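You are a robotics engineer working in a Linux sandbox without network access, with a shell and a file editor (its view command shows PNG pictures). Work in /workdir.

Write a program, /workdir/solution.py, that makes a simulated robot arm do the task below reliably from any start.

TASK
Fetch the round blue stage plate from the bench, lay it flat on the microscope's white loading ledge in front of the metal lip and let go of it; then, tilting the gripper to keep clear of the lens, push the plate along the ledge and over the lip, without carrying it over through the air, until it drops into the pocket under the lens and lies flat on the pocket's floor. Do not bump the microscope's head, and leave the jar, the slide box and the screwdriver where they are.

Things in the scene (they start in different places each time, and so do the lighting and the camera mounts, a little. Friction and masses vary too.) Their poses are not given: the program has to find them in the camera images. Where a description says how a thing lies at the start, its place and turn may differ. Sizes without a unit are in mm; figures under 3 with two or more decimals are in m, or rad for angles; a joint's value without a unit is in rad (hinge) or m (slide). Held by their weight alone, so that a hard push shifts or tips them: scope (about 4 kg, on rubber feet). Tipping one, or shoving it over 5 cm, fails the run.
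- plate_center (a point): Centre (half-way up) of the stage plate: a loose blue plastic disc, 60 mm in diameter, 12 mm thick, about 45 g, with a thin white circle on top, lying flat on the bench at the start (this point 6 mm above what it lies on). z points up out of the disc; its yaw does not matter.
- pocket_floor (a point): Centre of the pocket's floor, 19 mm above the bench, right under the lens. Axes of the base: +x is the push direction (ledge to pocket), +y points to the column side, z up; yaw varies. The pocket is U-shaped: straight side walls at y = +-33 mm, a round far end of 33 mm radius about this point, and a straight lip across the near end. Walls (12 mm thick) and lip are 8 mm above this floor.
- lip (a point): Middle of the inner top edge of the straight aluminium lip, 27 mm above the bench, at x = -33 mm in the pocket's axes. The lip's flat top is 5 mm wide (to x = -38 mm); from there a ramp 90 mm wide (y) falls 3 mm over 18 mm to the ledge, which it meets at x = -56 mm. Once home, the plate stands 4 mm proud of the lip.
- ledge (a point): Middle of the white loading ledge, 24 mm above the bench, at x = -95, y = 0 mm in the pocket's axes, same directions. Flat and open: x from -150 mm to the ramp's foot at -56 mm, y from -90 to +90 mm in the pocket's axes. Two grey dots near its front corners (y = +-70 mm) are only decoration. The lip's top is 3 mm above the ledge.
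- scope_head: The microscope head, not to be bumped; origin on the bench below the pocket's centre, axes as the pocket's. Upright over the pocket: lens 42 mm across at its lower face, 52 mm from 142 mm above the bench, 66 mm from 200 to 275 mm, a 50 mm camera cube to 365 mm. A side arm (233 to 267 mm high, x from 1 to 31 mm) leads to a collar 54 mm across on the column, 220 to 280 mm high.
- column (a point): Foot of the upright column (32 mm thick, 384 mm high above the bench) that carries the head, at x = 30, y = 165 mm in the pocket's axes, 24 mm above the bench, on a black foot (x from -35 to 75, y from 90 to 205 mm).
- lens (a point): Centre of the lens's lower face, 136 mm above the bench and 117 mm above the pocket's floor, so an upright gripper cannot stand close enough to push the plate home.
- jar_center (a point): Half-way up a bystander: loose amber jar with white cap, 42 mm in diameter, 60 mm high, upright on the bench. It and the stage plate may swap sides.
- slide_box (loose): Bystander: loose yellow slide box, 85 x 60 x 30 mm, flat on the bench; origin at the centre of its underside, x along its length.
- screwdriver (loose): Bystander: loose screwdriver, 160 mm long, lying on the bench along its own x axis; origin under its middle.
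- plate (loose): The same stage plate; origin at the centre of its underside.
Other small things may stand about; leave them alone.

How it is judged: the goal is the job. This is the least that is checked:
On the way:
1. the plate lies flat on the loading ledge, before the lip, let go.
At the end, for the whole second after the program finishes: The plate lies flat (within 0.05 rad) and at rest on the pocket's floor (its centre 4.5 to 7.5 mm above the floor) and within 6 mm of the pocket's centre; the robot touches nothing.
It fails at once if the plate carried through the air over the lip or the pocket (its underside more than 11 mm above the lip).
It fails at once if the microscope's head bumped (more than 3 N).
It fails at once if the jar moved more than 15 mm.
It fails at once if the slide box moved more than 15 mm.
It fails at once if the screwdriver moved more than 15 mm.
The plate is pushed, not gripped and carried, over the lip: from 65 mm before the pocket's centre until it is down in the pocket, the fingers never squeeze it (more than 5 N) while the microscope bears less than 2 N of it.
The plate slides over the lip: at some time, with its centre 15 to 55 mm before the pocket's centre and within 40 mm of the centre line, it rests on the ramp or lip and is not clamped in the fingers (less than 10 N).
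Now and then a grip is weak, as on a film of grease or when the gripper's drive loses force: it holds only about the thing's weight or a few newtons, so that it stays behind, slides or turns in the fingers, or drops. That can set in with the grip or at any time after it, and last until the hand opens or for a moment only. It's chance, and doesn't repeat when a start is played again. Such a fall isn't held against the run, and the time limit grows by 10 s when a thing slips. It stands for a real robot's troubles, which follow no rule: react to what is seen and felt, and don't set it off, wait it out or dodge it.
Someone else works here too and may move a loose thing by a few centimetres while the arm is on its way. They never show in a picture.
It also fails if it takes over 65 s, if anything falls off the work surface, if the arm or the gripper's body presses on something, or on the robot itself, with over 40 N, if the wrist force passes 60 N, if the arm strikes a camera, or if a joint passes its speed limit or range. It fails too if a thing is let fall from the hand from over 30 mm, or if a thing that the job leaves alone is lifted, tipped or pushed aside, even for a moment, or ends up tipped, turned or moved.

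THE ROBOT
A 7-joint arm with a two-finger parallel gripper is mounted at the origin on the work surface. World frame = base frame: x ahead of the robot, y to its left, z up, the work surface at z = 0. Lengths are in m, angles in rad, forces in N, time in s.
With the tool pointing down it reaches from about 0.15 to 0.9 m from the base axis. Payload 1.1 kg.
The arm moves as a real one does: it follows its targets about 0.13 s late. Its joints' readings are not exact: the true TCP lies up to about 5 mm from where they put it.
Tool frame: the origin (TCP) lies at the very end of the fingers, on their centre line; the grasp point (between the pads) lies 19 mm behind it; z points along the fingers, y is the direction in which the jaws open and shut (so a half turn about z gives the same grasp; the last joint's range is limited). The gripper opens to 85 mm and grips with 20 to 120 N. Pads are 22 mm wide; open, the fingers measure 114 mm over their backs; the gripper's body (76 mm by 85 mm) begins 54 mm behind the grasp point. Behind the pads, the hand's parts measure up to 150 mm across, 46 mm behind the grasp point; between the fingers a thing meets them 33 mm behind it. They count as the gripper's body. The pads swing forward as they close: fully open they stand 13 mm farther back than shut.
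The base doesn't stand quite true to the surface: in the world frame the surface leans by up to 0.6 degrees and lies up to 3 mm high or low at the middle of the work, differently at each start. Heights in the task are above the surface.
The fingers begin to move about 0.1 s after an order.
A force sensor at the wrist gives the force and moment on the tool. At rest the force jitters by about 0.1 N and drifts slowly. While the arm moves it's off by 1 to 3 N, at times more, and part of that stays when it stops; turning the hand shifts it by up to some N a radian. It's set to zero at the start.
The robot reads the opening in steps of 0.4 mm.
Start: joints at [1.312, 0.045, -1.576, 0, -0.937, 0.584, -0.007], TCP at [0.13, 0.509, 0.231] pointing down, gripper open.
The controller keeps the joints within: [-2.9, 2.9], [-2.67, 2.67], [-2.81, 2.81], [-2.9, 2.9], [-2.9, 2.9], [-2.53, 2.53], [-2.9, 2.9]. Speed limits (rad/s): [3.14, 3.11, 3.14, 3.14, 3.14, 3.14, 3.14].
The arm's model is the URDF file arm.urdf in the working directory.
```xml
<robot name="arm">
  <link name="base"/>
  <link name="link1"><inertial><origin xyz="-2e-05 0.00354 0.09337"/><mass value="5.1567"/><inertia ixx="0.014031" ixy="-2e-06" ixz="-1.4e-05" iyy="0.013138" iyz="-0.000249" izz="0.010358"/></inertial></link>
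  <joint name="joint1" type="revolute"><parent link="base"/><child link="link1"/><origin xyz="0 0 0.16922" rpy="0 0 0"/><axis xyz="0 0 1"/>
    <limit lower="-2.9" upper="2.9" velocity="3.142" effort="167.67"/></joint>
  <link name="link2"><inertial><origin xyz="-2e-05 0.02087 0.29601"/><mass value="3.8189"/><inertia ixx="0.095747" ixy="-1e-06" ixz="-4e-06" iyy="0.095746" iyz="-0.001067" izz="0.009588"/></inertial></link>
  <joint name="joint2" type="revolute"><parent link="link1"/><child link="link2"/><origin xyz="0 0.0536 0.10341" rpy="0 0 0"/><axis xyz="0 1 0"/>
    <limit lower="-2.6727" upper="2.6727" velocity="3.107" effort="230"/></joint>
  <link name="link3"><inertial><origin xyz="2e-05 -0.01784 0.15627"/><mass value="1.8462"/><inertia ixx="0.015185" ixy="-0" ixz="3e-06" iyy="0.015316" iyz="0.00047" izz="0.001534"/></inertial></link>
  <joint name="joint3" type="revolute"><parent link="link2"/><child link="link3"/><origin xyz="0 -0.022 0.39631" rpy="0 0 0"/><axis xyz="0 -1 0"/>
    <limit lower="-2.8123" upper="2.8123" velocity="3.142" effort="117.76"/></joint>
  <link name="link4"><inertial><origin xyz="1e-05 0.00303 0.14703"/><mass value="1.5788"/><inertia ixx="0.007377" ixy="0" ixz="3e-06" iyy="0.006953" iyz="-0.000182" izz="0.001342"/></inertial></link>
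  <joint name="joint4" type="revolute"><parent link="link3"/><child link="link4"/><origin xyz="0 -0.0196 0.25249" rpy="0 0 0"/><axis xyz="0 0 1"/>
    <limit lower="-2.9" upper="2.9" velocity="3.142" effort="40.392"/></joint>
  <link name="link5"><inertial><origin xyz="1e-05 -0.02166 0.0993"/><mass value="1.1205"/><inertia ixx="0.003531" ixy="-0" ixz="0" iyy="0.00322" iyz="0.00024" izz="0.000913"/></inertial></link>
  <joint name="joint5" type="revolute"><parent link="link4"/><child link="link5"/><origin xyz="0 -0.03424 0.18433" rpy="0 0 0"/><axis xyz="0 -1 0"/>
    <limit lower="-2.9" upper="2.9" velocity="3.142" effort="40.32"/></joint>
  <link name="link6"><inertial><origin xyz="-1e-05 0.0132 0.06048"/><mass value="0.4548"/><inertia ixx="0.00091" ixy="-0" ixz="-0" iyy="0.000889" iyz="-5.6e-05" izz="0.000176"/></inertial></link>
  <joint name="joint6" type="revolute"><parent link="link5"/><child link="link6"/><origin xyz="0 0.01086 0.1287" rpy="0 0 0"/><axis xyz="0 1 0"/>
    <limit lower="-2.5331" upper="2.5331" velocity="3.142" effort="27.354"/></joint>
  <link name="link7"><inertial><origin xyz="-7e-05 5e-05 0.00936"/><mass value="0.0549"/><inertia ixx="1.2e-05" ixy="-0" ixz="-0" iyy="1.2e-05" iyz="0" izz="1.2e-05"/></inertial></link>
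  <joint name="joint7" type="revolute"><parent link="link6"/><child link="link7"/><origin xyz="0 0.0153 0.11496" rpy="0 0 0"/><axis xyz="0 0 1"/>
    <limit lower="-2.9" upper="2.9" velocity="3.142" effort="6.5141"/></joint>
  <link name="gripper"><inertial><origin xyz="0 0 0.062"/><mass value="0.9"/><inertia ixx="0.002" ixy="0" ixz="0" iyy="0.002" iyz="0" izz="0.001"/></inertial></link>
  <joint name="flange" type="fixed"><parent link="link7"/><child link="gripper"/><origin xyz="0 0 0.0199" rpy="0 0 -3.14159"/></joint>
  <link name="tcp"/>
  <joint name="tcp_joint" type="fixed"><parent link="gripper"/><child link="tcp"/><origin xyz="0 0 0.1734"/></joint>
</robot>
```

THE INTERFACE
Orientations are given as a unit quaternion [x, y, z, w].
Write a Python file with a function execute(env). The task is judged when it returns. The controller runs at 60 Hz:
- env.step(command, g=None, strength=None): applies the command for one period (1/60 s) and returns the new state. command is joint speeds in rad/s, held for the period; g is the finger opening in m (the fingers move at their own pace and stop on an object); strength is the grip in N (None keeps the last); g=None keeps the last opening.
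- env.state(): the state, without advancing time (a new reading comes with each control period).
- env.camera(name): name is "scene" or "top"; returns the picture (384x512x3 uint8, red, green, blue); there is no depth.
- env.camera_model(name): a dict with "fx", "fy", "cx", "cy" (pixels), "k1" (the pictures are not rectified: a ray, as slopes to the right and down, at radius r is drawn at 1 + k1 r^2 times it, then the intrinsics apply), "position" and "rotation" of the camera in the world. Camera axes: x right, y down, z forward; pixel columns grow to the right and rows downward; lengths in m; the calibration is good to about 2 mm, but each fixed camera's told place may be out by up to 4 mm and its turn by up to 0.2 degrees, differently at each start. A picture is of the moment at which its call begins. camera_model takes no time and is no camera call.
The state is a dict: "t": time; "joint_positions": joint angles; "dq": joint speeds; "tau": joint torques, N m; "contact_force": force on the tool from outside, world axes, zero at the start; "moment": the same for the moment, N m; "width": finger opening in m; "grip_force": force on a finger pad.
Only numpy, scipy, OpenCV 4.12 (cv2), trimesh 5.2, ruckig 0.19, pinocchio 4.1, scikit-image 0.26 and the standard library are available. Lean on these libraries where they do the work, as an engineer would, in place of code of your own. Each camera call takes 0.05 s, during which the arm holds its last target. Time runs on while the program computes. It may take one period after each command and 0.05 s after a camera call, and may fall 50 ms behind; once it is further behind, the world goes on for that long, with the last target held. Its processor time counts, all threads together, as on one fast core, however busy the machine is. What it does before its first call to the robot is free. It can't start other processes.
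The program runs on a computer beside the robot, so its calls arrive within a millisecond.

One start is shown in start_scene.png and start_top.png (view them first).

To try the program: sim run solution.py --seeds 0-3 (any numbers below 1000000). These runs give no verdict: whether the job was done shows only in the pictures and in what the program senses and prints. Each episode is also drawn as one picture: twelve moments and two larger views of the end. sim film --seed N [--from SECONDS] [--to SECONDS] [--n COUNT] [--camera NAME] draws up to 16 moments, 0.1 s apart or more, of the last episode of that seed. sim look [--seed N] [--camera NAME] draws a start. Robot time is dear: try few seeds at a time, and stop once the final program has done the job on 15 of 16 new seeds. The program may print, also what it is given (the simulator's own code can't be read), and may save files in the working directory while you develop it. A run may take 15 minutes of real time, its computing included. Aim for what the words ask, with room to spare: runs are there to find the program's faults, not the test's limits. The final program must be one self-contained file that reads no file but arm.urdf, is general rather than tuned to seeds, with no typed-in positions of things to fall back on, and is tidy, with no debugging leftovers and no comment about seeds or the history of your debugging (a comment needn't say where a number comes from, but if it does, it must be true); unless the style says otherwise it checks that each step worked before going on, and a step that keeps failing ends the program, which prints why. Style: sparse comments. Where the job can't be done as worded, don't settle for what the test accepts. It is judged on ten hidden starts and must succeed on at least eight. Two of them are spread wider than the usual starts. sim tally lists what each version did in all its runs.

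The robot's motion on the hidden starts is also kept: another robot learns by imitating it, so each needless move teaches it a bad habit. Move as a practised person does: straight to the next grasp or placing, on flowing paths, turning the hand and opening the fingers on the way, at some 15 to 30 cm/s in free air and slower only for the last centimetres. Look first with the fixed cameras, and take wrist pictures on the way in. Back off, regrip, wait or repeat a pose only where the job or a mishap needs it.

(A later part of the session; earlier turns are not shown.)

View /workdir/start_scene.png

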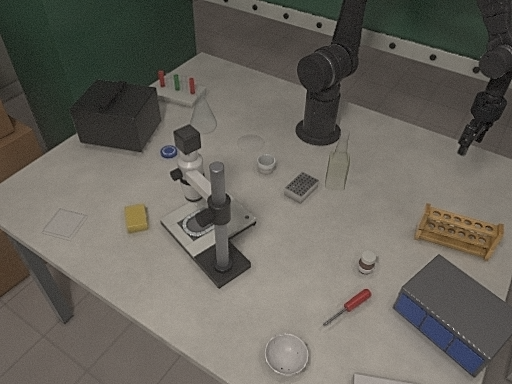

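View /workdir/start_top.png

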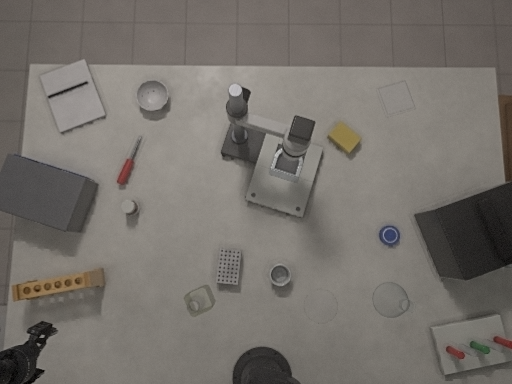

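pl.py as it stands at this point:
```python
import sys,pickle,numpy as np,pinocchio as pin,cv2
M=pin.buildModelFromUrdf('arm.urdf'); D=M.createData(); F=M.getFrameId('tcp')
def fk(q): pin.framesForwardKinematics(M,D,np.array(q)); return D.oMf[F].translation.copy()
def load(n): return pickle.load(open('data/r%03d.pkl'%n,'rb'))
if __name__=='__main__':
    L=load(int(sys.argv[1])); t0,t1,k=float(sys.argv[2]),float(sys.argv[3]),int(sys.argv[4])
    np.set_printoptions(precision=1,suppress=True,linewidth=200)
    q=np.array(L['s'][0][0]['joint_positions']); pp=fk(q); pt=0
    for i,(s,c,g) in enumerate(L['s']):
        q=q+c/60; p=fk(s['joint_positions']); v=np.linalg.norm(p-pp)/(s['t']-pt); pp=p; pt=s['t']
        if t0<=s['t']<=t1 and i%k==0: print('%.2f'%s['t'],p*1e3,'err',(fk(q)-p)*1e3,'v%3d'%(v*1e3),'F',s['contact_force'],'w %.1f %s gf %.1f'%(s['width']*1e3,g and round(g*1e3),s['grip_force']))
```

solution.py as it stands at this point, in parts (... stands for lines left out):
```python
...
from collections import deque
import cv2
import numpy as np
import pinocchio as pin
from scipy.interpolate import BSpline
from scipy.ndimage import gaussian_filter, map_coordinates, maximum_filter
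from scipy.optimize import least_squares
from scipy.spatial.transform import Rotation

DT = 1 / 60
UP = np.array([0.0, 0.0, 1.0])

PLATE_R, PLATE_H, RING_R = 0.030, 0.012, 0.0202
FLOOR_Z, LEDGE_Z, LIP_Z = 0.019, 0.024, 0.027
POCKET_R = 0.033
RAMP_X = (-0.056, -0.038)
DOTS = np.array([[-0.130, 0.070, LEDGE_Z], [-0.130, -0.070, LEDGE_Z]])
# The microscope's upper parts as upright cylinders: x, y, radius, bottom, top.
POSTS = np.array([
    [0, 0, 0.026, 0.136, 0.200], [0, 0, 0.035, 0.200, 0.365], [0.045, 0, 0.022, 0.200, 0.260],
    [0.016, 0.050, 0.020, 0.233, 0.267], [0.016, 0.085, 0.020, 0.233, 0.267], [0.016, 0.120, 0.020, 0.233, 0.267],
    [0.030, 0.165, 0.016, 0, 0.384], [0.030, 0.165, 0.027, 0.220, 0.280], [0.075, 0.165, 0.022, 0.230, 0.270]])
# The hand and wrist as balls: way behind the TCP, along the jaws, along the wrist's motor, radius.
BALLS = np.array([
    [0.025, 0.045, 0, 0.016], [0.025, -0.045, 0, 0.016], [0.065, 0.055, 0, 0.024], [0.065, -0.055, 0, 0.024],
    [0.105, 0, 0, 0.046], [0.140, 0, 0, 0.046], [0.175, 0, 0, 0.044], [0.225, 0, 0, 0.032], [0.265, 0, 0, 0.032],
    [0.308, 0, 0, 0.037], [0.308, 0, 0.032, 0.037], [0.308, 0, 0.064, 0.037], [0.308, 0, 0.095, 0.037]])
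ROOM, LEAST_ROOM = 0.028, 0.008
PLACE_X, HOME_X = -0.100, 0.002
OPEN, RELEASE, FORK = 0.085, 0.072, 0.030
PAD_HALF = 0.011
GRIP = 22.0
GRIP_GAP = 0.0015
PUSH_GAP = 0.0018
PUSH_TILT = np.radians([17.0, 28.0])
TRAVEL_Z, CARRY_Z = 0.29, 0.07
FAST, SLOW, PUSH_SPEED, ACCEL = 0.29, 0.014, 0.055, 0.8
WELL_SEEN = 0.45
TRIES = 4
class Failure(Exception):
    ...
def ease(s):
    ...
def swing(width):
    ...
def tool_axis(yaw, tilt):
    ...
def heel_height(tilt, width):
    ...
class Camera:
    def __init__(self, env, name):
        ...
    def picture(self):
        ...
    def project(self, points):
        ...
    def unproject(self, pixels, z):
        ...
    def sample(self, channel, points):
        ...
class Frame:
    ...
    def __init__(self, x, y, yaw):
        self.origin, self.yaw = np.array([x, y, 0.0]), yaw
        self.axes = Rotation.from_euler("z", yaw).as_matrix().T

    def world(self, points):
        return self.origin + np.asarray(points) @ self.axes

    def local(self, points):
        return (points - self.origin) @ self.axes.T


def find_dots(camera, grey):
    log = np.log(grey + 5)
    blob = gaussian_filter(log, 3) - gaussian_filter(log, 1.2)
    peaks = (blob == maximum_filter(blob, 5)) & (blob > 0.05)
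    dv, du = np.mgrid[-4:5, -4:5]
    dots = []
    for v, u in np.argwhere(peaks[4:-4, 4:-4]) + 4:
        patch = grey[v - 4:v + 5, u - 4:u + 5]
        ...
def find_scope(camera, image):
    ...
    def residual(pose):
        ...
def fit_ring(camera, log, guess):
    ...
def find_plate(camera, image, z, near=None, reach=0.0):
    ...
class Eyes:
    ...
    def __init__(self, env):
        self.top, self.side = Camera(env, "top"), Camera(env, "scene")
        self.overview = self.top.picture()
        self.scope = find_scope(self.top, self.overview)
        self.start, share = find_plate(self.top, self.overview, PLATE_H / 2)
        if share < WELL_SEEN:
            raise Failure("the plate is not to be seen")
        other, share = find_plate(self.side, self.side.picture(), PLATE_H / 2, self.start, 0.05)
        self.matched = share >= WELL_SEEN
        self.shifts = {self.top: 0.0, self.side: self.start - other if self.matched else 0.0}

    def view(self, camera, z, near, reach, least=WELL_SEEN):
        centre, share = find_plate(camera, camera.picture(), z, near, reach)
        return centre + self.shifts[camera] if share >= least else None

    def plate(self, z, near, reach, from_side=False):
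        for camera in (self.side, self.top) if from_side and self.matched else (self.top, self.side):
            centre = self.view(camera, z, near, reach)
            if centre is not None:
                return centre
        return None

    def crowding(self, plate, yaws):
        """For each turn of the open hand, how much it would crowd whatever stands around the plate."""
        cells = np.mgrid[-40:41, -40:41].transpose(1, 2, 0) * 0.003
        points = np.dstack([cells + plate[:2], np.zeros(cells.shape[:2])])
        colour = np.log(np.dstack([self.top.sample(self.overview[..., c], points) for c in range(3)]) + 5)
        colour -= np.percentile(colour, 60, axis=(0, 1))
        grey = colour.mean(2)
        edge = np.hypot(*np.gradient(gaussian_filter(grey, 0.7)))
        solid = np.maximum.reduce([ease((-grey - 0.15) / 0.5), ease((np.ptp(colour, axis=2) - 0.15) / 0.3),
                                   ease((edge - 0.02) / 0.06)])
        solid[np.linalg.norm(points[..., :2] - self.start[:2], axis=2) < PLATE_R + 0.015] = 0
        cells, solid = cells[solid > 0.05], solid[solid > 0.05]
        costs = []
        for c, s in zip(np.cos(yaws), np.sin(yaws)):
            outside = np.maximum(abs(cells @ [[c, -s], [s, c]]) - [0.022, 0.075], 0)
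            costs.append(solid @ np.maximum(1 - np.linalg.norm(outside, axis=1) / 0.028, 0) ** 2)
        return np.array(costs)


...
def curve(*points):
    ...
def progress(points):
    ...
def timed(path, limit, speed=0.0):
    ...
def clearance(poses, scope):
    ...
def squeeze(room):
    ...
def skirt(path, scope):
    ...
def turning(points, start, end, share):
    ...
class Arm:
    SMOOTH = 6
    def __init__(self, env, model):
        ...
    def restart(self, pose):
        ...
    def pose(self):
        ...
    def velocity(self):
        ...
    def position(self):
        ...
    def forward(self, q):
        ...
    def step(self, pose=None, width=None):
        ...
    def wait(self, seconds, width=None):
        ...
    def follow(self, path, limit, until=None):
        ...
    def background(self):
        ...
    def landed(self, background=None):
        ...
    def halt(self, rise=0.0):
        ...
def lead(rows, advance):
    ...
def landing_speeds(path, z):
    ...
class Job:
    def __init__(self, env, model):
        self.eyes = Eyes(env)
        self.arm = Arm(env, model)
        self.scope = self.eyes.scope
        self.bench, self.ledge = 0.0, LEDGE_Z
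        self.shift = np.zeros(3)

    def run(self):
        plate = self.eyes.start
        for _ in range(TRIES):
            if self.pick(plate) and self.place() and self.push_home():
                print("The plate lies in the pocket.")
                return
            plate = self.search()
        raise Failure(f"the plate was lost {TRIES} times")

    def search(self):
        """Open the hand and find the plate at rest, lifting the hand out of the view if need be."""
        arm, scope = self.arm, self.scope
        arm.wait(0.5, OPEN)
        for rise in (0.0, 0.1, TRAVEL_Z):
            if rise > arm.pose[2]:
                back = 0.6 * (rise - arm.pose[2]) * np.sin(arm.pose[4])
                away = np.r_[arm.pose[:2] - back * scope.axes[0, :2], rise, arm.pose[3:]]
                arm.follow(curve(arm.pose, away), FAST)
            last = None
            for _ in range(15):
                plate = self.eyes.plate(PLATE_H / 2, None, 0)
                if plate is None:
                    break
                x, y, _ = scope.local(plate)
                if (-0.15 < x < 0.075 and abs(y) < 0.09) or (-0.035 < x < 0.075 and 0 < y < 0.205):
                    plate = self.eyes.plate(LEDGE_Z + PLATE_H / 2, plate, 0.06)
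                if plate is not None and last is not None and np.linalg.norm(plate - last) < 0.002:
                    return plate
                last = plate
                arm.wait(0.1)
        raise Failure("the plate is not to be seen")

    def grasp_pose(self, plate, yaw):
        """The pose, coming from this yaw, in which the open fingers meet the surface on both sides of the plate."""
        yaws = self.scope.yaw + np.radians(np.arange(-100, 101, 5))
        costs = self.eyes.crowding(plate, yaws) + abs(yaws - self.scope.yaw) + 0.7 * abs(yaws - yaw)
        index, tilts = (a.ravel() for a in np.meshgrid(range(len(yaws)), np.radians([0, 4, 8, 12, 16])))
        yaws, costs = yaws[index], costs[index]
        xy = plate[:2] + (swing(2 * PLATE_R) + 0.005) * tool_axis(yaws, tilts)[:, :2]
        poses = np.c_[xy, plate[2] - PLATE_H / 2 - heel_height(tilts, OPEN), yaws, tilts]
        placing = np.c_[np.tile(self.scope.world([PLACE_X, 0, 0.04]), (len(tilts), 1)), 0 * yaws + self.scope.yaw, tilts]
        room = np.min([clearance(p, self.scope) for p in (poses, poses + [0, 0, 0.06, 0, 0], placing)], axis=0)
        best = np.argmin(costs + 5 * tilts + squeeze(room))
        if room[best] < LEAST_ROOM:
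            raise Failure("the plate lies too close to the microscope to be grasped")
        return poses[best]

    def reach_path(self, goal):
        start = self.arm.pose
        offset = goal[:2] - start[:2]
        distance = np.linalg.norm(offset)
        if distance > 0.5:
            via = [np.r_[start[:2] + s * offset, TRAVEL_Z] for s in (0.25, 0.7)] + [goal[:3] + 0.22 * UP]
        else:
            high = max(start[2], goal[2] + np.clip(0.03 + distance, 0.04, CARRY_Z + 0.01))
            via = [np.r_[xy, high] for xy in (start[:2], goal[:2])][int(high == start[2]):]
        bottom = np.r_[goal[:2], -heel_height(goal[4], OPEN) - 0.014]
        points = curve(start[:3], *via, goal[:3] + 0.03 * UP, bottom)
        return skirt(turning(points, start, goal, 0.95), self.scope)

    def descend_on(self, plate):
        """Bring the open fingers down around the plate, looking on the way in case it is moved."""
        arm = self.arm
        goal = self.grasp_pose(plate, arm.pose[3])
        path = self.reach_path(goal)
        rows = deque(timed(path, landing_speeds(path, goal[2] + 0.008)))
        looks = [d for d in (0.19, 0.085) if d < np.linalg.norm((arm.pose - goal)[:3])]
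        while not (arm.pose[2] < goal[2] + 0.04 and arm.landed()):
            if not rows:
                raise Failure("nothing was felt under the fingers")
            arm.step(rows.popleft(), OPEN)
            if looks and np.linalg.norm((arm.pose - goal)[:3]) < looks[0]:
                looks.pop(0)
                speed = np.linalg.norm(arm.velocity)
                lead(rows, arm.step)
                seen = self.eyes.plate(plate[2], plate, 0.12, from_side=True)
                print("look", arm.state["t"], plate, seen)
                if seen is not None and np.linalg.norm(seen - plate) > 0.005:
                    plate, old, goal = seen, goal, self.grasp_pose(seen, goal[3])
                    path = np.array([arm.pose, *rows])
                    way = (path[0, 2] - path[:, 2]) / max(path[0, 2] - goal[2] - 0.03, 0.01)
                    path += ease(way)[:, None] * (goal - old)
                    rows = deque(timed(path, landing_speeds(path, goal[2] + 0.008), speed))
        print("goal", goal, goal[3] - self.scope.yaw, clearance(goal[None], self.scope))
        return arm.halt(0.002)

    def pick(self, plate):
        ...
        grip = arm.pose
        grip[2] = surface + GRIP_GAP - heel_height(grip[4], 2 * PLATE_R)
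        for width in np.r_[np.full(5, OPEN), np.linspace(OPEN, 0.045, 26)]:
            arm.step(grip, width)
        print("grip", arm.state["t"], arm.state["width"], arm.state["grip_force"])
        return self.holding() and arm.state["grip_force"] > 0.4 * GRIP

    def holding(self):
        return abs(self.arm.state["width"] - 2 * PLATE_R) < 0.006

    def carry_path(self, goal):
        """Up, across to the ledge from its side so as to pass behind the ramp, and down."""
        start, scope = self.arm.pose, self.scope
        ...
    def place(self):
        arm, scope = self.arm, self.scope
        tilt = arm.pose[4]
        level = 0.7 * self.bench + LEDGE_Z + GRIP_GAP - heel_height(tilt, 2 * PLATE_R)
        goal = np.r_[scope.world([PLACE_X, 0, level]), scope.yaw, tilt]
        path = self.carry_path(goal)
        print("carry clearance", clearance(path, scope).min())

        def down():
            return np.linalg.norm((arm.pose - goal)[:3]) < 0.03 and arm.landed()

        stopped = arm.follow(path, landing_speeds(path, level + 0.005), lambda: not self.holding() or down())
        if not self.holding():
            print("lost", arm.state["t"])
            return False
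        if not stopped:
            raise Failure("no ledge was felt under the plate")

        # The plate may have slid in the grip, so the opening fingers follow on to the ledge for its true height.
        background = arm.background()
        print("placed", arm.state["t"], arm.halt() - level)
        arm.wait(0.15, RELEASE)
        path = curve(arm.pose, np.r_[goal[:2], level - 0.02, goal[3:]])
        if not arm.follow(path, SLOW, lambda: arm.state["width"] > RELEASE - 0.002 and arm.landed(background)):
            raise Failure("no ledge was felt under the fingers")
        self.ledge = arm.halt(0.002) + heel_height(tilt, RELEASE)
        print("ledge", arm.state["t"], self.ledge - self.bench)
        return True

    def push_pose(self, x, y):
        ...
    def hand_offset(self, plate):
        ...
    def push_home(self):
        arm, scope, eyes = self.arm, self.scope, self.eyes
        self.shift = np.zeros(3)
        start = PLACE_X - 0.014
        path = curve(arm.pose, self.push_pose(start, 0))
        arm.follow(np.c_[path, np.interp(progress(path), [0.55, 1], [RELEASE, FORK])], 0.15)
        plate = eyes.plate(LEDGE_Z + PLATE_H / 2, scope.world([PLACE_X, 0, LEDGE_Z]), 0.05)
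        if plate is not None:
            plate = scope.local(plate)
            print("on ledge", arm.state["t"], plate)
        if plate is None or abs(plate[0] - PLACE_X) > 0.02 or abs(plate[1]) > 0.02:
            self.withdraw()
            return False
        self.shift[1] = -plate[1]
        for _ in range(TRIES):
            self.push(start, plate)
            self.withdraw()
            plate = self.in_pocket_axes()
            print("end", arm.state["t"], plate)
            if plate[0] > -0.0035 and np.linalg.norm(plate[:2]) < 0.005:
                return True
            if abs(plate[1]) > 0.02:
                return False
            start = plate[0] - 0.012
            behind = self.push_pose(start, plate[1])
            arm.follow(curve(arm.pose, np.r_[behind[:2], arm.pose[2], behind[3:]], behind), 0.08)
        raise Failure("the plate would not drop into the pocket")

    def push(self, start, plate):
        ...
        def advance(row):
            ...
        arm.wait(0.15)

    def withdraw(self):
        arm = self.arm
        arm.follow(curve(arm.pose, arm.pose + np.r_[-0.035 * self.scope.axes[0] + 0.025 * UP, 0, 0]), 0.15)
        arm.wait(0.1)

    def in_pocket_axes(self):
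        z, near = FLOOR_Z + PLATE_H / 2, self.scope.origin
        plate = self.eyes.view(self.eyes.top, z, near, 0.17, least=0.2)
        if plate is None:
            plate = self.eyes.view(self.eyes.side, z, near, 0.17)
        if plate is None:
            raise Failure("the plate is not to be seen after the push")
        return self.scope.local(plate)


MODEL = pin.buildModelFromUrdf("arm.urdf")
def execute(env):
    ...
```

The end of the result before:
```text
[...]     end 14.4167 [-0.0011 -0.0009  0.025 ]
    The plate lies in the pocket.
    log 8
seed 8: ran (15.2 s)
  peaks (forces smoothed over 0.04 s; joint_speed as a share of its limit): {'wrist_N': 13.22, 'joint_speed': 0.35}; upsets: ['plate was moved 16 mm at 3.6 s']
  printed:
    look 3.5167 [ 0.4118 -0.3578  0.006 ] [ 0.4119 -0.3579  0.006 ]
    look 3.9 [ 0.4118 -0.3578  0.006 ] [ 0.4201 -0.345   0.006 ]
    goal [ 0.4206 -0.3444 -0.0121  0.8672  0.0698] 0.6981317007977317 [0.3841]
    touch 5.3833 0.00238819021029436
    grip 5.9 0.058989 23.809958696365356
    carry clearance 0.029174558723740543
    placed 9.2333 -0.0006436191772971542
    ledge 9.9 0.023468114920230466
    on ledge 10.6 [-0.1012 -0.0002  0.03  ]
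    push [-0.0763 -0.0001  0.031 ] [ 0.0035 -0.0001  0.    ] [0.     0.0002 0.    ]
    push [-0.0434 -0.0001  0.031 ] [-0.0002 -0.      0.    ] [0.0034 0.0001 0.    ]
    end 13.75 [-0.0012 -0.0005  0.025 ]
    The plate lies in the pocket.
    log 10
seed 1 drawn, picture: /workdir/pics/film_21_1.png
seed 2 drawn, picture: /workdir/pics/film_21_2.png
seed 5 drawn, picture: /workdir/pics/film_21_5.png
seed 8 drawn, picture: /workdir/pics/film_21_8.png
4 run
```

```bash
cd /workdir; python pl.py 7 6.2 7.7 2; echo; python pl.py 9 7.0 7.5 2; echo; python pl.py 7 3.5 4.2 2; python pl.py 8 3.3 4.6 3
```

```text
6.22 [560.   10.7  38.7] err [-1.9  0.1 -8. ] v 81 F [-1.6  0.9  0.4] w 58.2 None gf 25.4
6.25 [559.5  10.7  36.4] err [-1.4  0.2 -6.5] v 69 F [-1.4  0.8  0.1] w 58.2 None gf 25.4
6.28 [559.2  10.7  34.5] err [-1.1  0.1 -5.4] v 55 F [-1.3 -0.1 -0.9] w 58.2 None gf 25.4
6.32 [559.   10.7  33. ] err [-0.9  0.1 -4.6] v 43 F [-1.8 -0.1 -1.3] w 58.2 None gf 25.4
6.35 [559.   10.7  31.9] err [-0.9  0.1 -4. ] v 31 F [-1.8 -0.3 -1.1] w 58.2 None gf 25.4
6.38 [559.   10.7  30.9] err [-0.8  0.1 -3.5] v 28 F [-1.8  0.1 -0.9] w 58.2 None gf 25.4
6.42 [559.   10.7  30.1] err [-0.9  0.1 -3.2] v 21 F [-1.3  0.2 -0.2] w 58.2 None gf 25.4
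6.45 [559.1  10.7  29.5] err [-0.9  0.1 -3.1] v 17 F [-1.  -0.1 -0.8] w 58.2 None gf 25.4
6.48 [559.1  10.7  28.9] err [-1.   0.1 -3. ] v 16 F [-1.1 -0.2 -0.8] w 58.2 None gf 25.4
6.52 [559.1  10.7  28.4] err [-1.   0.1 -2.9] v 15 F [-1.4 -0.4 -0.4] w 58.2 None gf 25.4
6.55 [559.2  10.7  27.9] err [-1.   0.1 -2.9] v 12 F [-1.3  0.4  0.3] w 58.2 None gf 25.5
6.58 [559.2  10.7  27.7] err [-1.1  0.1  0. ] v  5 F [-4.   0.1 11.2] w 58.2 72 gf 26.4
6.62 [559.3  10.7  27.6] err [-1.1  0.1  0.1] v  2 F [-4.3  0.  13.2] w 58.2 72 gf 26.6
6.65 [559.2  10.7  27.6] err [-1.1  0.1  0.1] v  2 F [-4.4  0.2 13. ] w 58.2 72 gf 26.6
6.68 [559.2  10.7  27.5] err [-1.1  0.1  0.2] v 11 F [-1.6 -0.4 -0.3] w 59.7 72 gf 1.3
6.72 [559.2  10.7  27.5] err [-1.1  0.1  0.2] v  9 F [-1.  -0.6  0.9] w 64.2 72 gf 0.0
6.75 [559.1  10.7  27.4] err [-0.9  0.1  0.2] v  7 F [-1.6  0.1 -0.6] w 69.0 None gf 0.0
6.78 [559.2  10.7  27.5] err [-1.   0.1 -0.1] v  1 F [-0.9 -0.1  0.4] w 71.6 None gf 0.0
6.82 [559.1  10.7  27.4] err [-1.   0.1 -0.4] v  3 F [-1.4  0.  -0.7] w 72.0 None gf 0.0
6.85 [559.2  10.7  27.4] err [-1.   0.1 -0.9] v  0 F [-1.3  0.2 -0.2] w 72.0 None gf 0.0
6.88 [559.2  10.7  27.4] err [-1.   0.1 -1.4] v  2 F [-1.   0.2  0.1] w 72.0 None gf 0.0
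6.92 [559.1  10.7  27.4] err [-1.   0.1 -1.8] v  4 F [-1.7  0.1 -0.4] w 72.0 None gf 0.0
6.95 [559.1  10.7  27.4] err [-1.   0.1 -2.3] v  2 F [-1.   0.1 -0. ] w 72.0 None gf 0.0
6.98 [559.1  10.7  27.4] err [-1.   0.1 -2.7] v  0 F [-1.2 -0.1 -0.2] w 72.0 None gf 0.0
7.02 [559.   10.7  27.3] err [-0.9  0.1 -3.1] v  6 F [-1.  -0.1  0.3] w 72.0 None gf 0.0
7.05 [559.   10.7  27. ] err [-0.8  0.1 -3.2] v 11 F [-0.9 -0.2 -0.3] w 72.0 None gf 0.0
7.08 [559.   10.7  26.6] err [-0.9  0.1 -3.3] v 12 F [-1.3 -0.1  0.5] w 72.0 None gf 0.0
7.12 [559.   10.7  26. ] err [-0.8  0.1 -3.2] v 16 F [-1.9  0.6  0.4] w 72.0 None gf 0.0
7.15 [559.   10.7  25.5] err [-0.8  0.1 -3.1] v 16 F [-1.5  0.6  0.2] w 72.0 None gf 0.0
7.18 [558.9  10.7  24.9] err [-0.8  0.1 -3. ] v 16 F [-1.9 -0.  -0.5] w 72.0 None gf 0.0
7.22 [558.8  10.7  24.3] err [-0.7  0.2 -2.9] v 17 F [-1.3  0.3 -0.2] w 72.0 None gf 0.0
7.25 [558.8  10.7  23.7] err [-0.7  0.1 -2.8] v 18 F [-1.5 -0.3 -0.1] w 72.0 None gf 0.0
7.28 [558.8  10.7  23.1] err [-0.7  0.1 -2.7] v 16 F [-1.2 -0.8 -0.2] w 72.0 None gf 0.0
7.32 [558.8  10.8  22.6] err [-0.7  0.1 -2.6] v 15 F [-1.6 -0.6  0.2] w 72.0 None gf 0.0
7.35 [558.8  10.8  22.1] err [-0.7  0.  -2.5] v 14 F [-2.  -0.5  0.2] w 72.0 None gf 0.0
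7.38 [558.8  10.8  21.6] err [-0.7  0.  -2.5] v 15 F [-1.7 -0.2  0.2] w 72.0 None gf 0.0
7.42 [558.7  10.8  21. ] err [-0.6  0.  -2.4] v 15 F [-1.5 -0.3 -0.1] w 72.0 None gf 0.0
7.45 [558.8  10.8  20.6] err [-0.7  0.  -2.4] v 14 F [-1.1 -0.1  0.4] w 72.0 None gf 0.0
7.48 [558.8  10.8  20.1] err [-0.7  0.  -2.4] v 15 F [-1.4 -0.1  0.2] w 72.0 None gf 0.0
7.52 [558.8  10.8  19.6] err [-0.7  0.  -2.4] v 13 F [-1.7 -0.1  0.3] w 72.0 None gf 0.0
7.55 [558.8  10.8  19.1] err [-0.7  0.  -2.4] v 14 F [-1.6 -0.4  0. ] w 72.0 None gf 0.0
7.58 [558.8  10.8  18.6] err [-0.7  0.  -2.4] v 15 F [-1.6 -0.2  0.1] w 72.0 None gf 0.0
7.62 [558.8  10.8  18.3] err [-0.7  0.1  2.1] v  7 F [-3.4  0.   7.7] w 72.0 72 gf 4.1
7.65 [558.9  10.8  18.2] err [-0.9  0.   2.2] v  1 F [-3.8 -0.3 12.5] w 72.0 72 gf 6.4
7.68 [558.8  10.8  18.2] err [-1.4 -0.1  2.3] v  2 F [-3.9 -0.4 12.5] w 72.0 72 gf 6.2

7.02 [550.  -61.8  30.1] err [-0.7  0.1 -2.7] v 16 F [-0.3 -0.3 -0.1] w 58.6 None gf 25.6
7.05 [550.1 -61.8  29.6] err [-0.7  0.1 -2.7] v 13 F [-0.7 -0.2 -0.3] w 58.6 None gf 25.6
7.08 [550.1 -61.8  29.1] err [-0.8  0.1 -2.7] v 14 F [-0.9 -0.  -0.1] w 58.6 None gf 25.6
7.12 [550.2 -61.8  28.6] err [-0.8  0.1 -2.7] v 15 F [-0.2 -0.2 -0.2] w 58.6 None gf 25.6
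7.15 [550.2 -61.8  28.2] err [-0.8  0.1 -2.7] v 14 F [-0.2 -0.1  0.1] w 58.6 None gf 25.6
7.18 [550.2 -61.7  27.7] err [-0.8  0.  -2.7] v 15 F [-0.7 -0.3 -0.1] w 58.6 None gf 25.6
7.22 [550.2 -61.8  27.2] err [-0.9  0.1 -2.7] v 12 F [-0.7 -0.3  3.6] w 58.6 None gf 26.0
7.25 [550.3 -61.7  27. ] err [-0.9  0.1  0.2] v  6 F [-3.6 -0.7 11.7] w 58.6 72 gf 26.7
7.28 [550.3 -61.7  27. ] err [-0.9  0.1  0.2] v  2 F [-3.8 -0.7 12.1] w 58.6 72 gf 26.7
7.32 [550.3 -61.7  27.1] err [-0.9  0.1  0.2] v  2 F [-4.  -0.7 12.1] w 58.6 72 gf 26.7
7.35 [550.1 -61.7  26.8] err [-0.7  0.   0.5] v 11 F [-2.5  0.1 -0.7] w 62.0 72 gf 0.0
7.38 [550.2 -61.7  26.9] err [-0.8  0.   0.3] v  2 F [-0.5 -0.1  0.4] w 66.8 None gf 0.0
7.42 [550.2 -61.7  26.9] err [-0.9  0.   0.2] v  8 F [-0.5 -0.3  0. ] w 70.9 None gf 0.0
7.45 [550.1 -61.7  26.8] err [-0.8  0.  -0.1] v  4 F [-0.9 -0.3 -0.2] w 72.0 None gf 0.0
7.48 [550.2 -61.7  26.9] err [-0.8  0.  -0.6] v  3 F [-0.4 -0.2  0.2] w 72.0 None gf 0.0

3.52 [485.6 299.7  -9.8] err [-0.7 -0.4 -2.5] v 14 F [-2. -0.  0.] w 85.0 85 gf 0.0
3.55 [485.6 299.7 -10.1] err [-0.7 -0.4 -2.6] v  6 F [-3.1 -0.7  9.6] w 85.0 85 gf 4.9
3.58 [485.6 299.7 -10.3] err [-0.7 -0.4  4.5] v  3 F [-4.6 -1.6 16.3] w 85.0 85 gf 8.3
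3.62 [485.6 299.7 -10.2] err [-0.8 -0.4  7. ] v  0 F [-4.3 -1.5 16.5] w 85.0 85 gf 8.3
3.65 [485.6 299.7 -10.1] err [-0.8 -0.4  9.3] v  6 F [-3.5 -1.2  6.4] w 85.0 85 gf 3.6
3.68 [485.7 299.8  -9.4] err [-0.9 -0.5  8.7] v 26 F [-1.5 -0.1 -1.3] w 85.0 82 gf 0.0
3.72 [485.6 299.6  -8.3] err [-0.7 -0.4  7.5] v 34 F [-0.9  0.1 -0.4] w 85.0 79 gf 0.0
3.75 [485.  299.2  -7.1] err [-0.2  0.   6.4] v 42 F [-0.   0.2 -0.1] w 85.0 75 gf 0.0
3.78 [484.4 298.8  -6.1] err [0.5 0.4 5.3] v 36 F [-1.2  0.4 -0. ] w 82.7 72 gf 0.0
3.82 [484.  298.6  -5.3] err [0.8 0.7 4.5] v 25 F [-0.8 -0.1 -0.5] w 79.4 69 gf 0.0
3.85 [483.8 298.5  -4.7] err [1.1 0.8 3.9] v 18 F [-1.2  0.3 -0.7] w 76.4 66 gf 0.0
3.88 [483.8 298.4  -4.1] err [1.1 0.8 3.3] v 15 F [-1.3 -0.3 -0.3] w 73.1 63 gf 0.0
3.92 [483.9 298.5  -3.6] err [1.  0.8 2.9] v 13 F [-1.9  0.2 -0.2] w 69.7 59 gf 0.2
3.95 [484.1 298.6  -3.2] err [0.8 0.7 2.4] v 15 F [-1.9 -0.5 -0.7] w 66.8 56 gf 0.2
3.98 [484.3 298.7  -2.7] err [0.6 0.6 1.9] v 15 F [-1.6 -0.  -0.3] w 63.4 53 gf 0.0
4.02 [484.5 299.1  -2.2] err [0.3 0.2 1.4] v 23 F [-4.9  3.9  4.7] w 60.5 50 gf 2.6
4.05 [484.9 299.1  -1.6] err [-0.   0.2  0.8] v 18 F [-1.3  0.1 -0.5] w 59.0 47 gf 23.7
4.08 [485.1 299.3  -1.3] err [-0.2 -0.   0.5] v 11 F [-1.3  0.6 -0. ] w 59.0 None gf 23.7
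4.12 [485.2 299.3  -1.1] err [-0.3 -0.   0.7] v  6 F [-1.3  0.4 -0.3] w 59.0 None gf 23.7
4.15 [485.2 299.3  -1.1] err [-0.3 -0.   1.4] v  2 F [-1.1 -0.2 -0.8] w 59.0 None gf 23.7
4.18 [485.2 299.3  -0.9] err [-0.3 -0.   2.8] v  5 F [-1.2 -0.1 -0.8] w 59.0 None gf 23.7
3.32 [ 440.3 -252.8  252.1] err [ 16.6 -32.5 -12.5] v287 F [-1.3 -1.5  3.6] w 85.0 85 gf 0.0
3.37 [ 445.6 -265.7  248.2] err [ 16.4 -32.2 -13.7] v288 F [0.7 1.  2. ] w 85.0 85 gf 0.0
3.42 [ 450.9 -278.4  243.8] err [ 16.1 -31.8 -15.1] v289 F [-2.6 -1.   0.1] w 85.0 85 gf 0.0
3.47 [ 456.2 -291.   239. ] err [ 15.9 -31.2 -16.6] v288 F [-3.1 -0.5 -0.3] w 85.0 85 gf 0.0
3.52 [ 461.4 -303.5  233.6] err [ 15.5 -30.4 -18.4] v288 F [0.4 0.6 0.1] w 85.0 85 gf 0.0
3.57 [ 466.5 -315.6  227.6] err [ 15.  -29.4 -20.4] v290 F [ 1.  -1.   0.3] w 85.0 85 gf 0.0
3.62 [ 471.4 -327.4  220.9] err [ 14.4 -28.2 -22.6] v288 F [-2.   0.3 -0.9] w 85.0 85 gf 0.0
3.67 [ 476.2 -338.8  213.4] err [ 13.5 -26.5 -25. ] v287 F [-0.3  0.8 -1.4] w 85.0 85 gf 0.0
3.72 [ 480.8 -349.6  204.9] err [ 13.  -25.4 -29.7] v288 F [ 1.6  0.8 -0.3] w 85.0 None gf 0.0
3.82 [ 489.1 -369.1  184.3] err [  8.6 -15.6 -27.9] v281 F [ 1.3 -2.4 -2.5] w 85.0 85 gf 0.0
3.87 [ 491.3 -375.2  174.3] err [  9.  -15.6 -35.7] v229 F [ 1.4 -0.4 -1.4] w 85.0 85 gf 0.0
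3.92 [ 494.1 -381.4  163.2] err [  7.  -11.6 -38.8] v280 F [ 0.3 -0.6 -0.7] w 85.0 85 gf 0.0
3.97 [ 497.3 -387.6  150.2] err [  4.2  -6.1 -40.2] v293 F [ 1.5 -0.3  0.2] w 85.0 85 gf 0.0
4.02 [ 500.  -392.4  136.7] err [  1.5  -1.4 -41.2] v288 F [ 2.5 -0.3 -0.1] w 85.0 85 gf 0.0
4.07 [ 501.2 -394.8  122.5] err [  0.3   1.  -41.5] v289 F [ 1.7 -0.5  1.5] w 85.0 85 gf 0.0
4.12 [ 501.6 -395.6  107.8] err [ -0.1   1.8 -45.7] v296 F [-0.8  1.2  0.5] w 85.0 None gf 0.0
4.22 [ 501.3 -394.9   77.6] err [  0.2   1.1 -34.9] v272 F [ 1.6 -0.   0. ] w 85.0 85 gf 0.0
4.27 [ 500.9 -394.3   65.3] err [  0.6   0.5 -34.9] v241 F [-0.4  1.4  0.8] w 85.0 85 gf 0.0
4.32 [ 501.9 -395.1   52.5] err [ -0.4   1.3 -30.3] v262 F [-0.4 -1.   1.4] w 85.0 85 gf 0.0
4.37 [ 501.9 -395.    39.7] err [ -0.4   1.2 -23.9] v251 F [ 3.  -0.7  0.4] w 85.0 85 gf 0.0
4.42 [ 501.2 -394.3   28.6] err [  0.3   0.5 -17.8] v206 F [ 1.3  0.8 -0.6] w 85.0 85 gf 0.0
4.47 [ 500.8 -393.8   20. ] err [  0.7   0.  -13.1] v154 F [-0.6  1.8 -0.6] w 85.0 85 gf 0.0
4.52 [ 500.8 -393.9   13.8] err [  0.7   0.1 -10. ] v109 F [-0.7  0.3 -0.2] w 85.0 85 gf 0.0
4.57 [ 501.1 -394.1    9.4] err [ 0.4  0.3 -7.9] v 79 F [ 0.2  0.3 -0.2] w 85.0 85 gf 0.0
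```

```bash
cd /workdir; for a in "7 4.0 6.6" "9 4.2 7.2" "8 6.2 9.9"; do python pl.py $a 12 | awk '{print $1,$(NF-3),$NF}' | tr '\n' '|'; echo; done; sim film --seed 1 --from 3.9 --to 6.9 --n 12 --camera scene
```

```text
4.02 60.5 2.6|4.22 59.0 23.7|4.42 59.0 23.8|4.62 59.0 23.8|4.82 59.0 23.7|5.02 59.0 23.7|5.22 58.2 25.4|5.42 58.2 25.4|5.62 58.2 25.4|5.82 58.2 25.4|6.02 58.2 25.4|6.22 58.2 25.4|6.42 58.2 25.4|
4.22 59.0 23.7|4.42 59.0 23.8|4.62 59.0 23.8|4.82 59.0 23.8|5.02 59.0 23.8|5.22 59.7 3.0|5.42 58.6 25.6|5.62 58.6 25.6|5.82 58.6 25.6|6.02 58.6 25.6|6.22 58.6 25.6|6.42 58.6 25.6|6.62 58.6 25.6|6.82 58.6 25.6|7.02 58.6 25.6|
6.22 59.0 24.3|6.42 59.0 24.3|6.62 59.0 24.3|6.82 59.0 24.3|7.02 59.0 24.4|7.22 59.0 24.4|7.42 59.0 24.4|7.62 59.0 24.4|7.82 59.0 24.4|8.02 59.0 24.4|8.22 59.0 24.4|8.42 59.0 24.4|8.62 59.0 24.4|8.82 59.0 24.4|9.02 59.0 24.4|9.22 59.0 24.4|9.42 59.0 24.4|9.62 59.0 24.4|9.82 59.0 24.4|
picture: /workdir/pics/part_0_1.png
```

```bash
cd /workdir; python pl.py 7 4.95 5.3 1| cut -c1-5,50-; python pl.py 9 5.05 5.45 1 | cut -c1-5,50-; sim tally
```

```text
4.95 v228 F [-2.8 -1.5 -0.8] w 59.0 None gf 23.7
4.97 v227 F [-2.  -2.   0.2] w 59.0 None gf 23.7
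4.98 v227 F [-2.6 -1.5  1.2] w 59.0 None gf 23.7
5.00 v222 F [-2.4 -1.1  0.8] w 59.0 None gf 23.7
5.02 v223 F [-2.1 -1.4  0.9] w 59.0 None gf 23.7
5.03 v222 F [-2.2 -0.9  0.4] w 59.4 None gf 13.4
5.05 v220 F [-3.1 -0.5 -0.7] w 59.7 None gf 6.7
5.07 v223 F [-2.5 -0.6 -0.2] w 59.7 None gf 6.3
5.08 v221 F [-2.5  1.  -0.5] w 59.7 None gf 3.8
5.10 v218 F [-1.4  0.8 -0.7] w 59.7 None gf 3.5
5.12 v220 F [-1.6 -0.5 -0.5] w 59.7 None gf 3.3
5.13 v222 F [-0.4  0.1  0.1] w 59.7 None gf 3.0
5.15 v220 F [-1.2 -0.9  0.4] w 59.7 None gf 2.4
5.17 v220 F [-1.7 -0.8 -0.1] w 58.2 None gf 26.8
5.18 v220 F [-1.  -0.1  0.8] w 58.2 None gf 25.4
5.20 v220 F [-2.   0.1 -0.2] w 58.2 None gf 25.4
5.22 v219 F [-1.4  0.9 -1. ] w 58.2 None gf 25.4
5.23 v221 F [-0.6  1.8 -1.3] w 58.2 None gf 25.4
5.25 v219 F [-1.5  1.  -2.9] w 58.2 None gf 25.4
5.27 v220 F [-0.7  0.1 -2.1] w 58.2 None gf 25.4
5.28 v222 F [-2.2 -1.1 -1.5] w 58.2 None gf 25.4
5.30 v219 F [-1.9 -1.1  0.1] w 58.2 None gf 25.4
5.05 v248 F [-1.8 -0.3 -1.2] w 59.0 None gf 23.8
5.07 v244 F [-0.5 -0.7 -1.7] w 59.0 None gf 23.8
5.08 v238 F [ 0.1 -0.7 -2.8] w 59.4 None gf 13.3
5.10 v228 F [ 1.3 -2.  -2.5] w 59.7 None gf 7.0
5.12 v224 F [-0.4 -2.2 -1.7] w 59.7 None gf 6.8
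5.13 v220 F [-1.  -1.9 -1.2] w 59.7 None gf 4.8
5.15 v215 F [-1.6 -1.8 -1.3] w 59.7 None gf 4.3
5.17 v211 F [-1.4 -1.3 -1.5] w 59.7 None gf 4.1
5.18 v208 F [-0.4 -1.4 -2.1] w 59.7 None gf 3.9
5.20 v207 F [ 0.2 -0.5 -2.6] w 59.7 None gf 3.6
5.22 v201 F [ 0.2 -0.7 -2.7] w 59.7 None gf 3.0
5.23 v205 F [ 0.2  0.3 -1.9] w 58.6 None gf 26.8
5.25 v204 F [ 0.8  0.7 -0.1] w 58.6 None gf 25.6
5.27 v203 F [0.3 0.2 0.1] w 58.6 None gf 25.6
5.28 v206 F [-0.2 -0.2 -0.6] w 58.6 None gf 25.6
5.30 v204 F [-0.9  0.2 -2.2] w 58.6 None gf 25.6
5.32 v207 F [ 0.1  0.4 -2.6] w 58.6 None gf 25.6
5.33 v205 F [-0.4  0.2 -2. ] w 58.6 None gf 25.6
5.35 v204 F [-0.2  0.2 -1.7] w 58.6 None gf 25.6
5.37 v204 F [-0.8  0.9 -2. ] w 58.6 None gf 25.6
5.38 v205 F [-0.8  1.2 -2. ] w 58.6 None gf 25.6
5.40 v204 F [-1.4  2.  -0.7] w 58.6 None gf 25.6
5.42 v203 F [-2.3  1.3 -0.7] w 58.6 None gf 25.6
5.43 v201 F [-1.1  0.8 -0.1] w 58.6 None gf 25.6
5.45 v201 F [-1.1 -1.  -0.6] w 58.6 None gf 25.6
version 1, grab.py: 2 runs, on seeds 0-1; peak wrist force 0 N, highest fall 0 mm, largest shift of a thing to be left alone 0 mm
version 2, grab.py: 8 runs, on seeds 2-9; peak wrist force 0 N, highest fall 0 mm, largest shift of a thing to be left alone 0 mm
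version 3, dev.py: 1 runs, on seeds 3; peak wrist force 40 N, highest fall 0 mm, largest shift of a thing to be left alone 0 mm
version 4, dev.py: 1 runs, on seeds 3; peak wrist force 12 N, highest fall 1 mm, largest shift of a thing to be left alone 0 mm
version 5, dev.py: 5 runs, on seeds 0-2,4-5; peak wrist force 18 N, highest fall 1 mm, largest shift of a thing to be left alone 0 mm
version 6, dev.py: 4 runs, on seeds 1-2,5,8; peak wrist force 18 N, highest fall 1 mm, largest shift of a thing to be left alone 0 mm
The program as it stands hasn't run.
```

```bash
cd /workdir; python - <<'E'
import re
s=open('solution.py').read()
def rep(a,b,new):
    global s
    i=s.index(a); j=s.index(b,i); s=s[:i]+new+s[j:]
def sub(a,b):
    global s
    assert a in s,a
    s=s.replace(a,b)
sub('print("placed", arm.state["t"], arm.halt() - level)','arm.halt()')
s=re.sub(r'\n *print\("(look|goal|touch|grip|carry clearance|lost|ledge|on ledge|end|blocked|push)",.*','',s)
rep("        other, share = find_plate(self.side","    def view",'''        self.match(self.start)

    def match(self, plate):
        other, share = find_plate(self.side, self.side.picture(), plate[2], plate, 0.05)
        self.matched = share >= WELL_SEEN
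        self.shifts = {self.top: 0.0, self.side: plate - other if self.matched else 0.0}

''')
sub('''    def local(self, points):
        return (points - self.origin) @ self.axes.T
''','''    def local(self, points):
        return (points - self.origin) @ self.axes.T

    def on_base(self, points):
        x, y, _ = np.moveaxis(self.local(points), -1, 0)
        return (x < 0.075) & (y > -0.09) & (((x > -0.15) & (y < 0.09)) | ((x > -0.035) & (y < 0.205)))
''')
sub('''        cells = np.mgrid[-40''','''        if plate[2] > LEDGE_Z:
            return np.zeros(len(yaws))
        cells = np.mgrid[-40''')
sub("ease((edge - 0.02) / 0.06)])","ease((edge - 0.02) / 0.06), self.scope.on_base(points)])")
rep("    def run(self)","    def grasp_pose",'''    def run(self):
        plate = self.eyes.start
        goal = self.grasp_pose(plate, self.arm.pose[3], 0.7)
        for tries_left in reversed(range(TRIES)):
            if self.pick(plate, goal) and self.place() and self.push_home():
                return
            if tries_left:
                print(f"The plate got away at {self.arm.state['t']:.1f} s; fetching it again.")
                plate = self.search()
                goal = self.grasp_pose(plate, self.arm.pose[3])
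        raise Failure(f"the plate got away {TRIES} times")

    def plate_at_rest(self):
        last = None
        for _ in range(15):
            plate = self.eyes.plate(PLATE_H / 2)
            if plate is not None and self.scope.on_base(plate):
                plate = self.eyes.plate(LEDGE_Z + PLATE_H / 2)
            if last is not None and plate is not None and np.linalg.norm(plate - last) < 0.002:
                self.eyes.match(plate)
                return plate
            if last is None and plate is None:
                return None
            last = plate
            self.arm.wait(0.05)
        return None

    def search(self):
        """Open the hand and find the plate, drawing the hand out of the view if need be."""
        arm = self.arm
        arm.wait(0.45, OPEN)
        plate = self.plate_at_rest()
        for z in (0.13, TRAVEL_Z):
            if plate is None:
                away = np.r_[arm.pose[:2] - 0.02 * self.scope.axes[0, :2], z, arm.pose[3:]]
                arm.follow(curve(arm.pose, np.r_[arm.pose[:2], z, arm.pose[3:]], away), FAST)
                arm.wait(0.15)
                plate = self.plate_at_rest()
        if plate is None:
            raise Failure("the plate is not to be seen lying face up")
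        return plate

''')
sub("def plate(self, z, near, reach, from_side=False)","def plate(self, z, near=None, reach=0.0, from_side=False)")
sub("def grasp_pose(self, plate, yaw):","def grasp_pose(self, plate, yaw, turn_cost=1.5):")
sub('''        costs = self.eyes.crowding(plate, yaws) + abs(yaws - self.scope.yaw) + 0.7 * abs(yaws - yaw)''','''        yaws = yaws[abs(yaws - np.arctan2(plate[1], plate[0])) < 2.55]
        costs = self.eyes.crowding(plate, yaws) + abs(yaws - self.scope.yaw) + turn_cost * abs(yaws - yaw)''')
rep("        else:\n            high = max(start[2], goal","        return skirt(turning(points, start, goal, 0.95)",'''        elif distance > 0.008:
            high = max(start[2], goal[2] + np.clip(0.03 + distance, 0.04, CARRY_Z + 0.01))
            via = [np.r_[start[:2], high]] if high > start[2] else []
            via.append(np.r_[goal[:2], high])
        else:
            via = []
        last = np.r_[goal[:2], min(goal[2] + 0.03, (via[-1] if via else start)[2])]
        points = curve(start[:3], *via, last, np.r_[goal[:2], -heel_height(goal[4], OPEN) - 0.014])
''')
sub('''    def descend_on(self, plate):''','''    def descend_on(self, plate, goal):''')
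sub('''        goal = self.grasp_pose(plate, arm.pose[3])
        path = self.reach''','''        path = self.reach''')
rep("        return arm.halt(0.002)\n\n    def pick","    def holding",'''        return plate

    def pick(self, plate, goal):
        arm = self.arm
        plate = self.descend_on(plate, goal)
        grip = arm.pose
        surface = arm.halt(0.002) + heel_height(grip[4], OPEN)
        if surface < 0.016:
            self.bench = surface
        # The fingertips swing down as they close, so the hand rises first.
        grip[2] = surface + GRIP_GAP - heel_height(grip[4], 2 * PLATE_R)
        for _ in range(4):
            arm.step(grip)
        seen = self.eyes.plate(plate[2], plate, 0.12, from_side=True)
        if seen is not None and np.linalg.norm(seen - plate) > 0.009:
            return False
        for width in np.linspace(OPEN, 0.045, 26):
            arm.step(grip, width)
        return self.holding() and arm.state["grip_force"] > 0.4 * GRIP

''')
sub("arm.wait(0.15, RELEASE)","arm.wait(0.07, RELEASE)")
sub("landing_speeds(path, level + 0.005)","landing_speeds(path, level + 0.006)")
sub('''        if plate is not None:
            plate = scope.local(plate)
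        if plate is None or abs(plate[0] - PLACE_X) > 0.02 or abs(plate[1]) > 0.02:
            self.withdraw()
            return False
''','''        if plate is None:
            return False
        plate = scope.local(plate)
        if abs(plate[0] - PLACE_X) > 0.02 or abs(plate[1]) > 0.02:
            return False
''')
sub('''np.linalg.norm(plate[:2]) < 0.005:
''','''np.linalg.norm(plate[:2]) < 0.005:
                print(f"The plate lies in the pocket, {1e3 * np.linalg.norm(plate[:2]):.1f} mm from its centre.")
''')
sub('''            start = plate[0] - 0.012
''','''            print("The plate is not home yet; pushing again.")
            start = plate[0] - 0.012
''')
sub("RAMP_X = (-0.056, -0.038)\n","")
sub("def in_pocket_axes","def pushed_plate"); sub("self.in_pocket_axes","self.pushed_plate")
sub('''        placing = np.c_[np.tile(self.scope.world([PLACE_X, 0, 0.04]), (len(tilts), 1)), 0 * yaws + self.scope.yaw, tilts]
''','''        placing = poses.copy()
        placing[:, :4] = np.r_[self.scope.world([PLACE_X, 0, 0.04]), self.scope.yaw]
''')
open('solution.py','w').write(s)
E
cat solution.py wrap.py > dev.py; sim run dev.py --seeds 6,7,9-14 | grep -v drawn
```

```text
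seed 6: ran (15.1 s)
  peaks (forces smoothed over 0.04 s; joint_speed as a share of its limit): {'wrist_N': 18.81, 'joint_speed': 0.36}
  printed:
    The plate lies in the pocket, 1.8 mm from its centre.
    log 14
seed 7: ran (13.12 s)
  peaks (forces smoothed over 0.04 s; joint_speed as a share of its limit): {'wrist_N': 16.88, 'joint_speed': 0.24}
  printed:
    The plate lies in the pocket, 1.7 mm from its centre.
    log 11
seed 9: ran (14.55 s)
  peaks (forces smoothed over 0.04 s; joint_speed as a share of its limit): {'wrist_N': 15.29, 'joint_speed': 0.47}; upsets: ['plate was moved 22 mm at 3.5 s']
  printed:
    The plate lies in the pocket, 2.0 mm from its centre.
    log 13
seed 10: ran (12.53 s)
  peaks (forces smoothed over 0.04 s; joint_speed as a share of its limit): {'wrist_N': 13.78, 'joint_speed': 0.21}
  printed:
    The plate lies in the pocket, 1.4 mm from its centre.
    log 12
seed 11: ran (14.75 s)
  peaks (forces smoothed over 0.04 s; joint_speed as a share of its limit): {'wrist_N': 16.69, 'joint_speed': 0.29}
  printed:
    The plate lies in the pocket, 1.4 mm from its centre.
    log 17
seed 12: ran (13.15 s)
  peaks (forces smoothed over 0.04 s; joint_speed as a share of its limit): {'wrist_N': 15.6, 'joint_speed': 0.32}
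  printed:
    The plate lies in the pocket, 1.3 mm from its centre.
    log 15
seed 13: ran (12.98 s)
  peaks (forces smoothed over 0.04 s; joint_speed as a share of its limit): {'wrist_N': 15.45, 'joint_speed': 0.39}; upsets: ['plate was moved 32 mm at 0.9 s']
  printed:
    The plate lies in the pocket, 1.5 mm from its centre.
    log 16
seed 14: ran (14.95 s)
  peaks (forces smoothed over 0.04 s; joint_speed as a share of its limit): {'wrist_N': 16.21, 'joint_speed': 0.43}
  printed:
    The plate lies in the pocket, 1.8 mm from its centre.
    log 18
8 run
```

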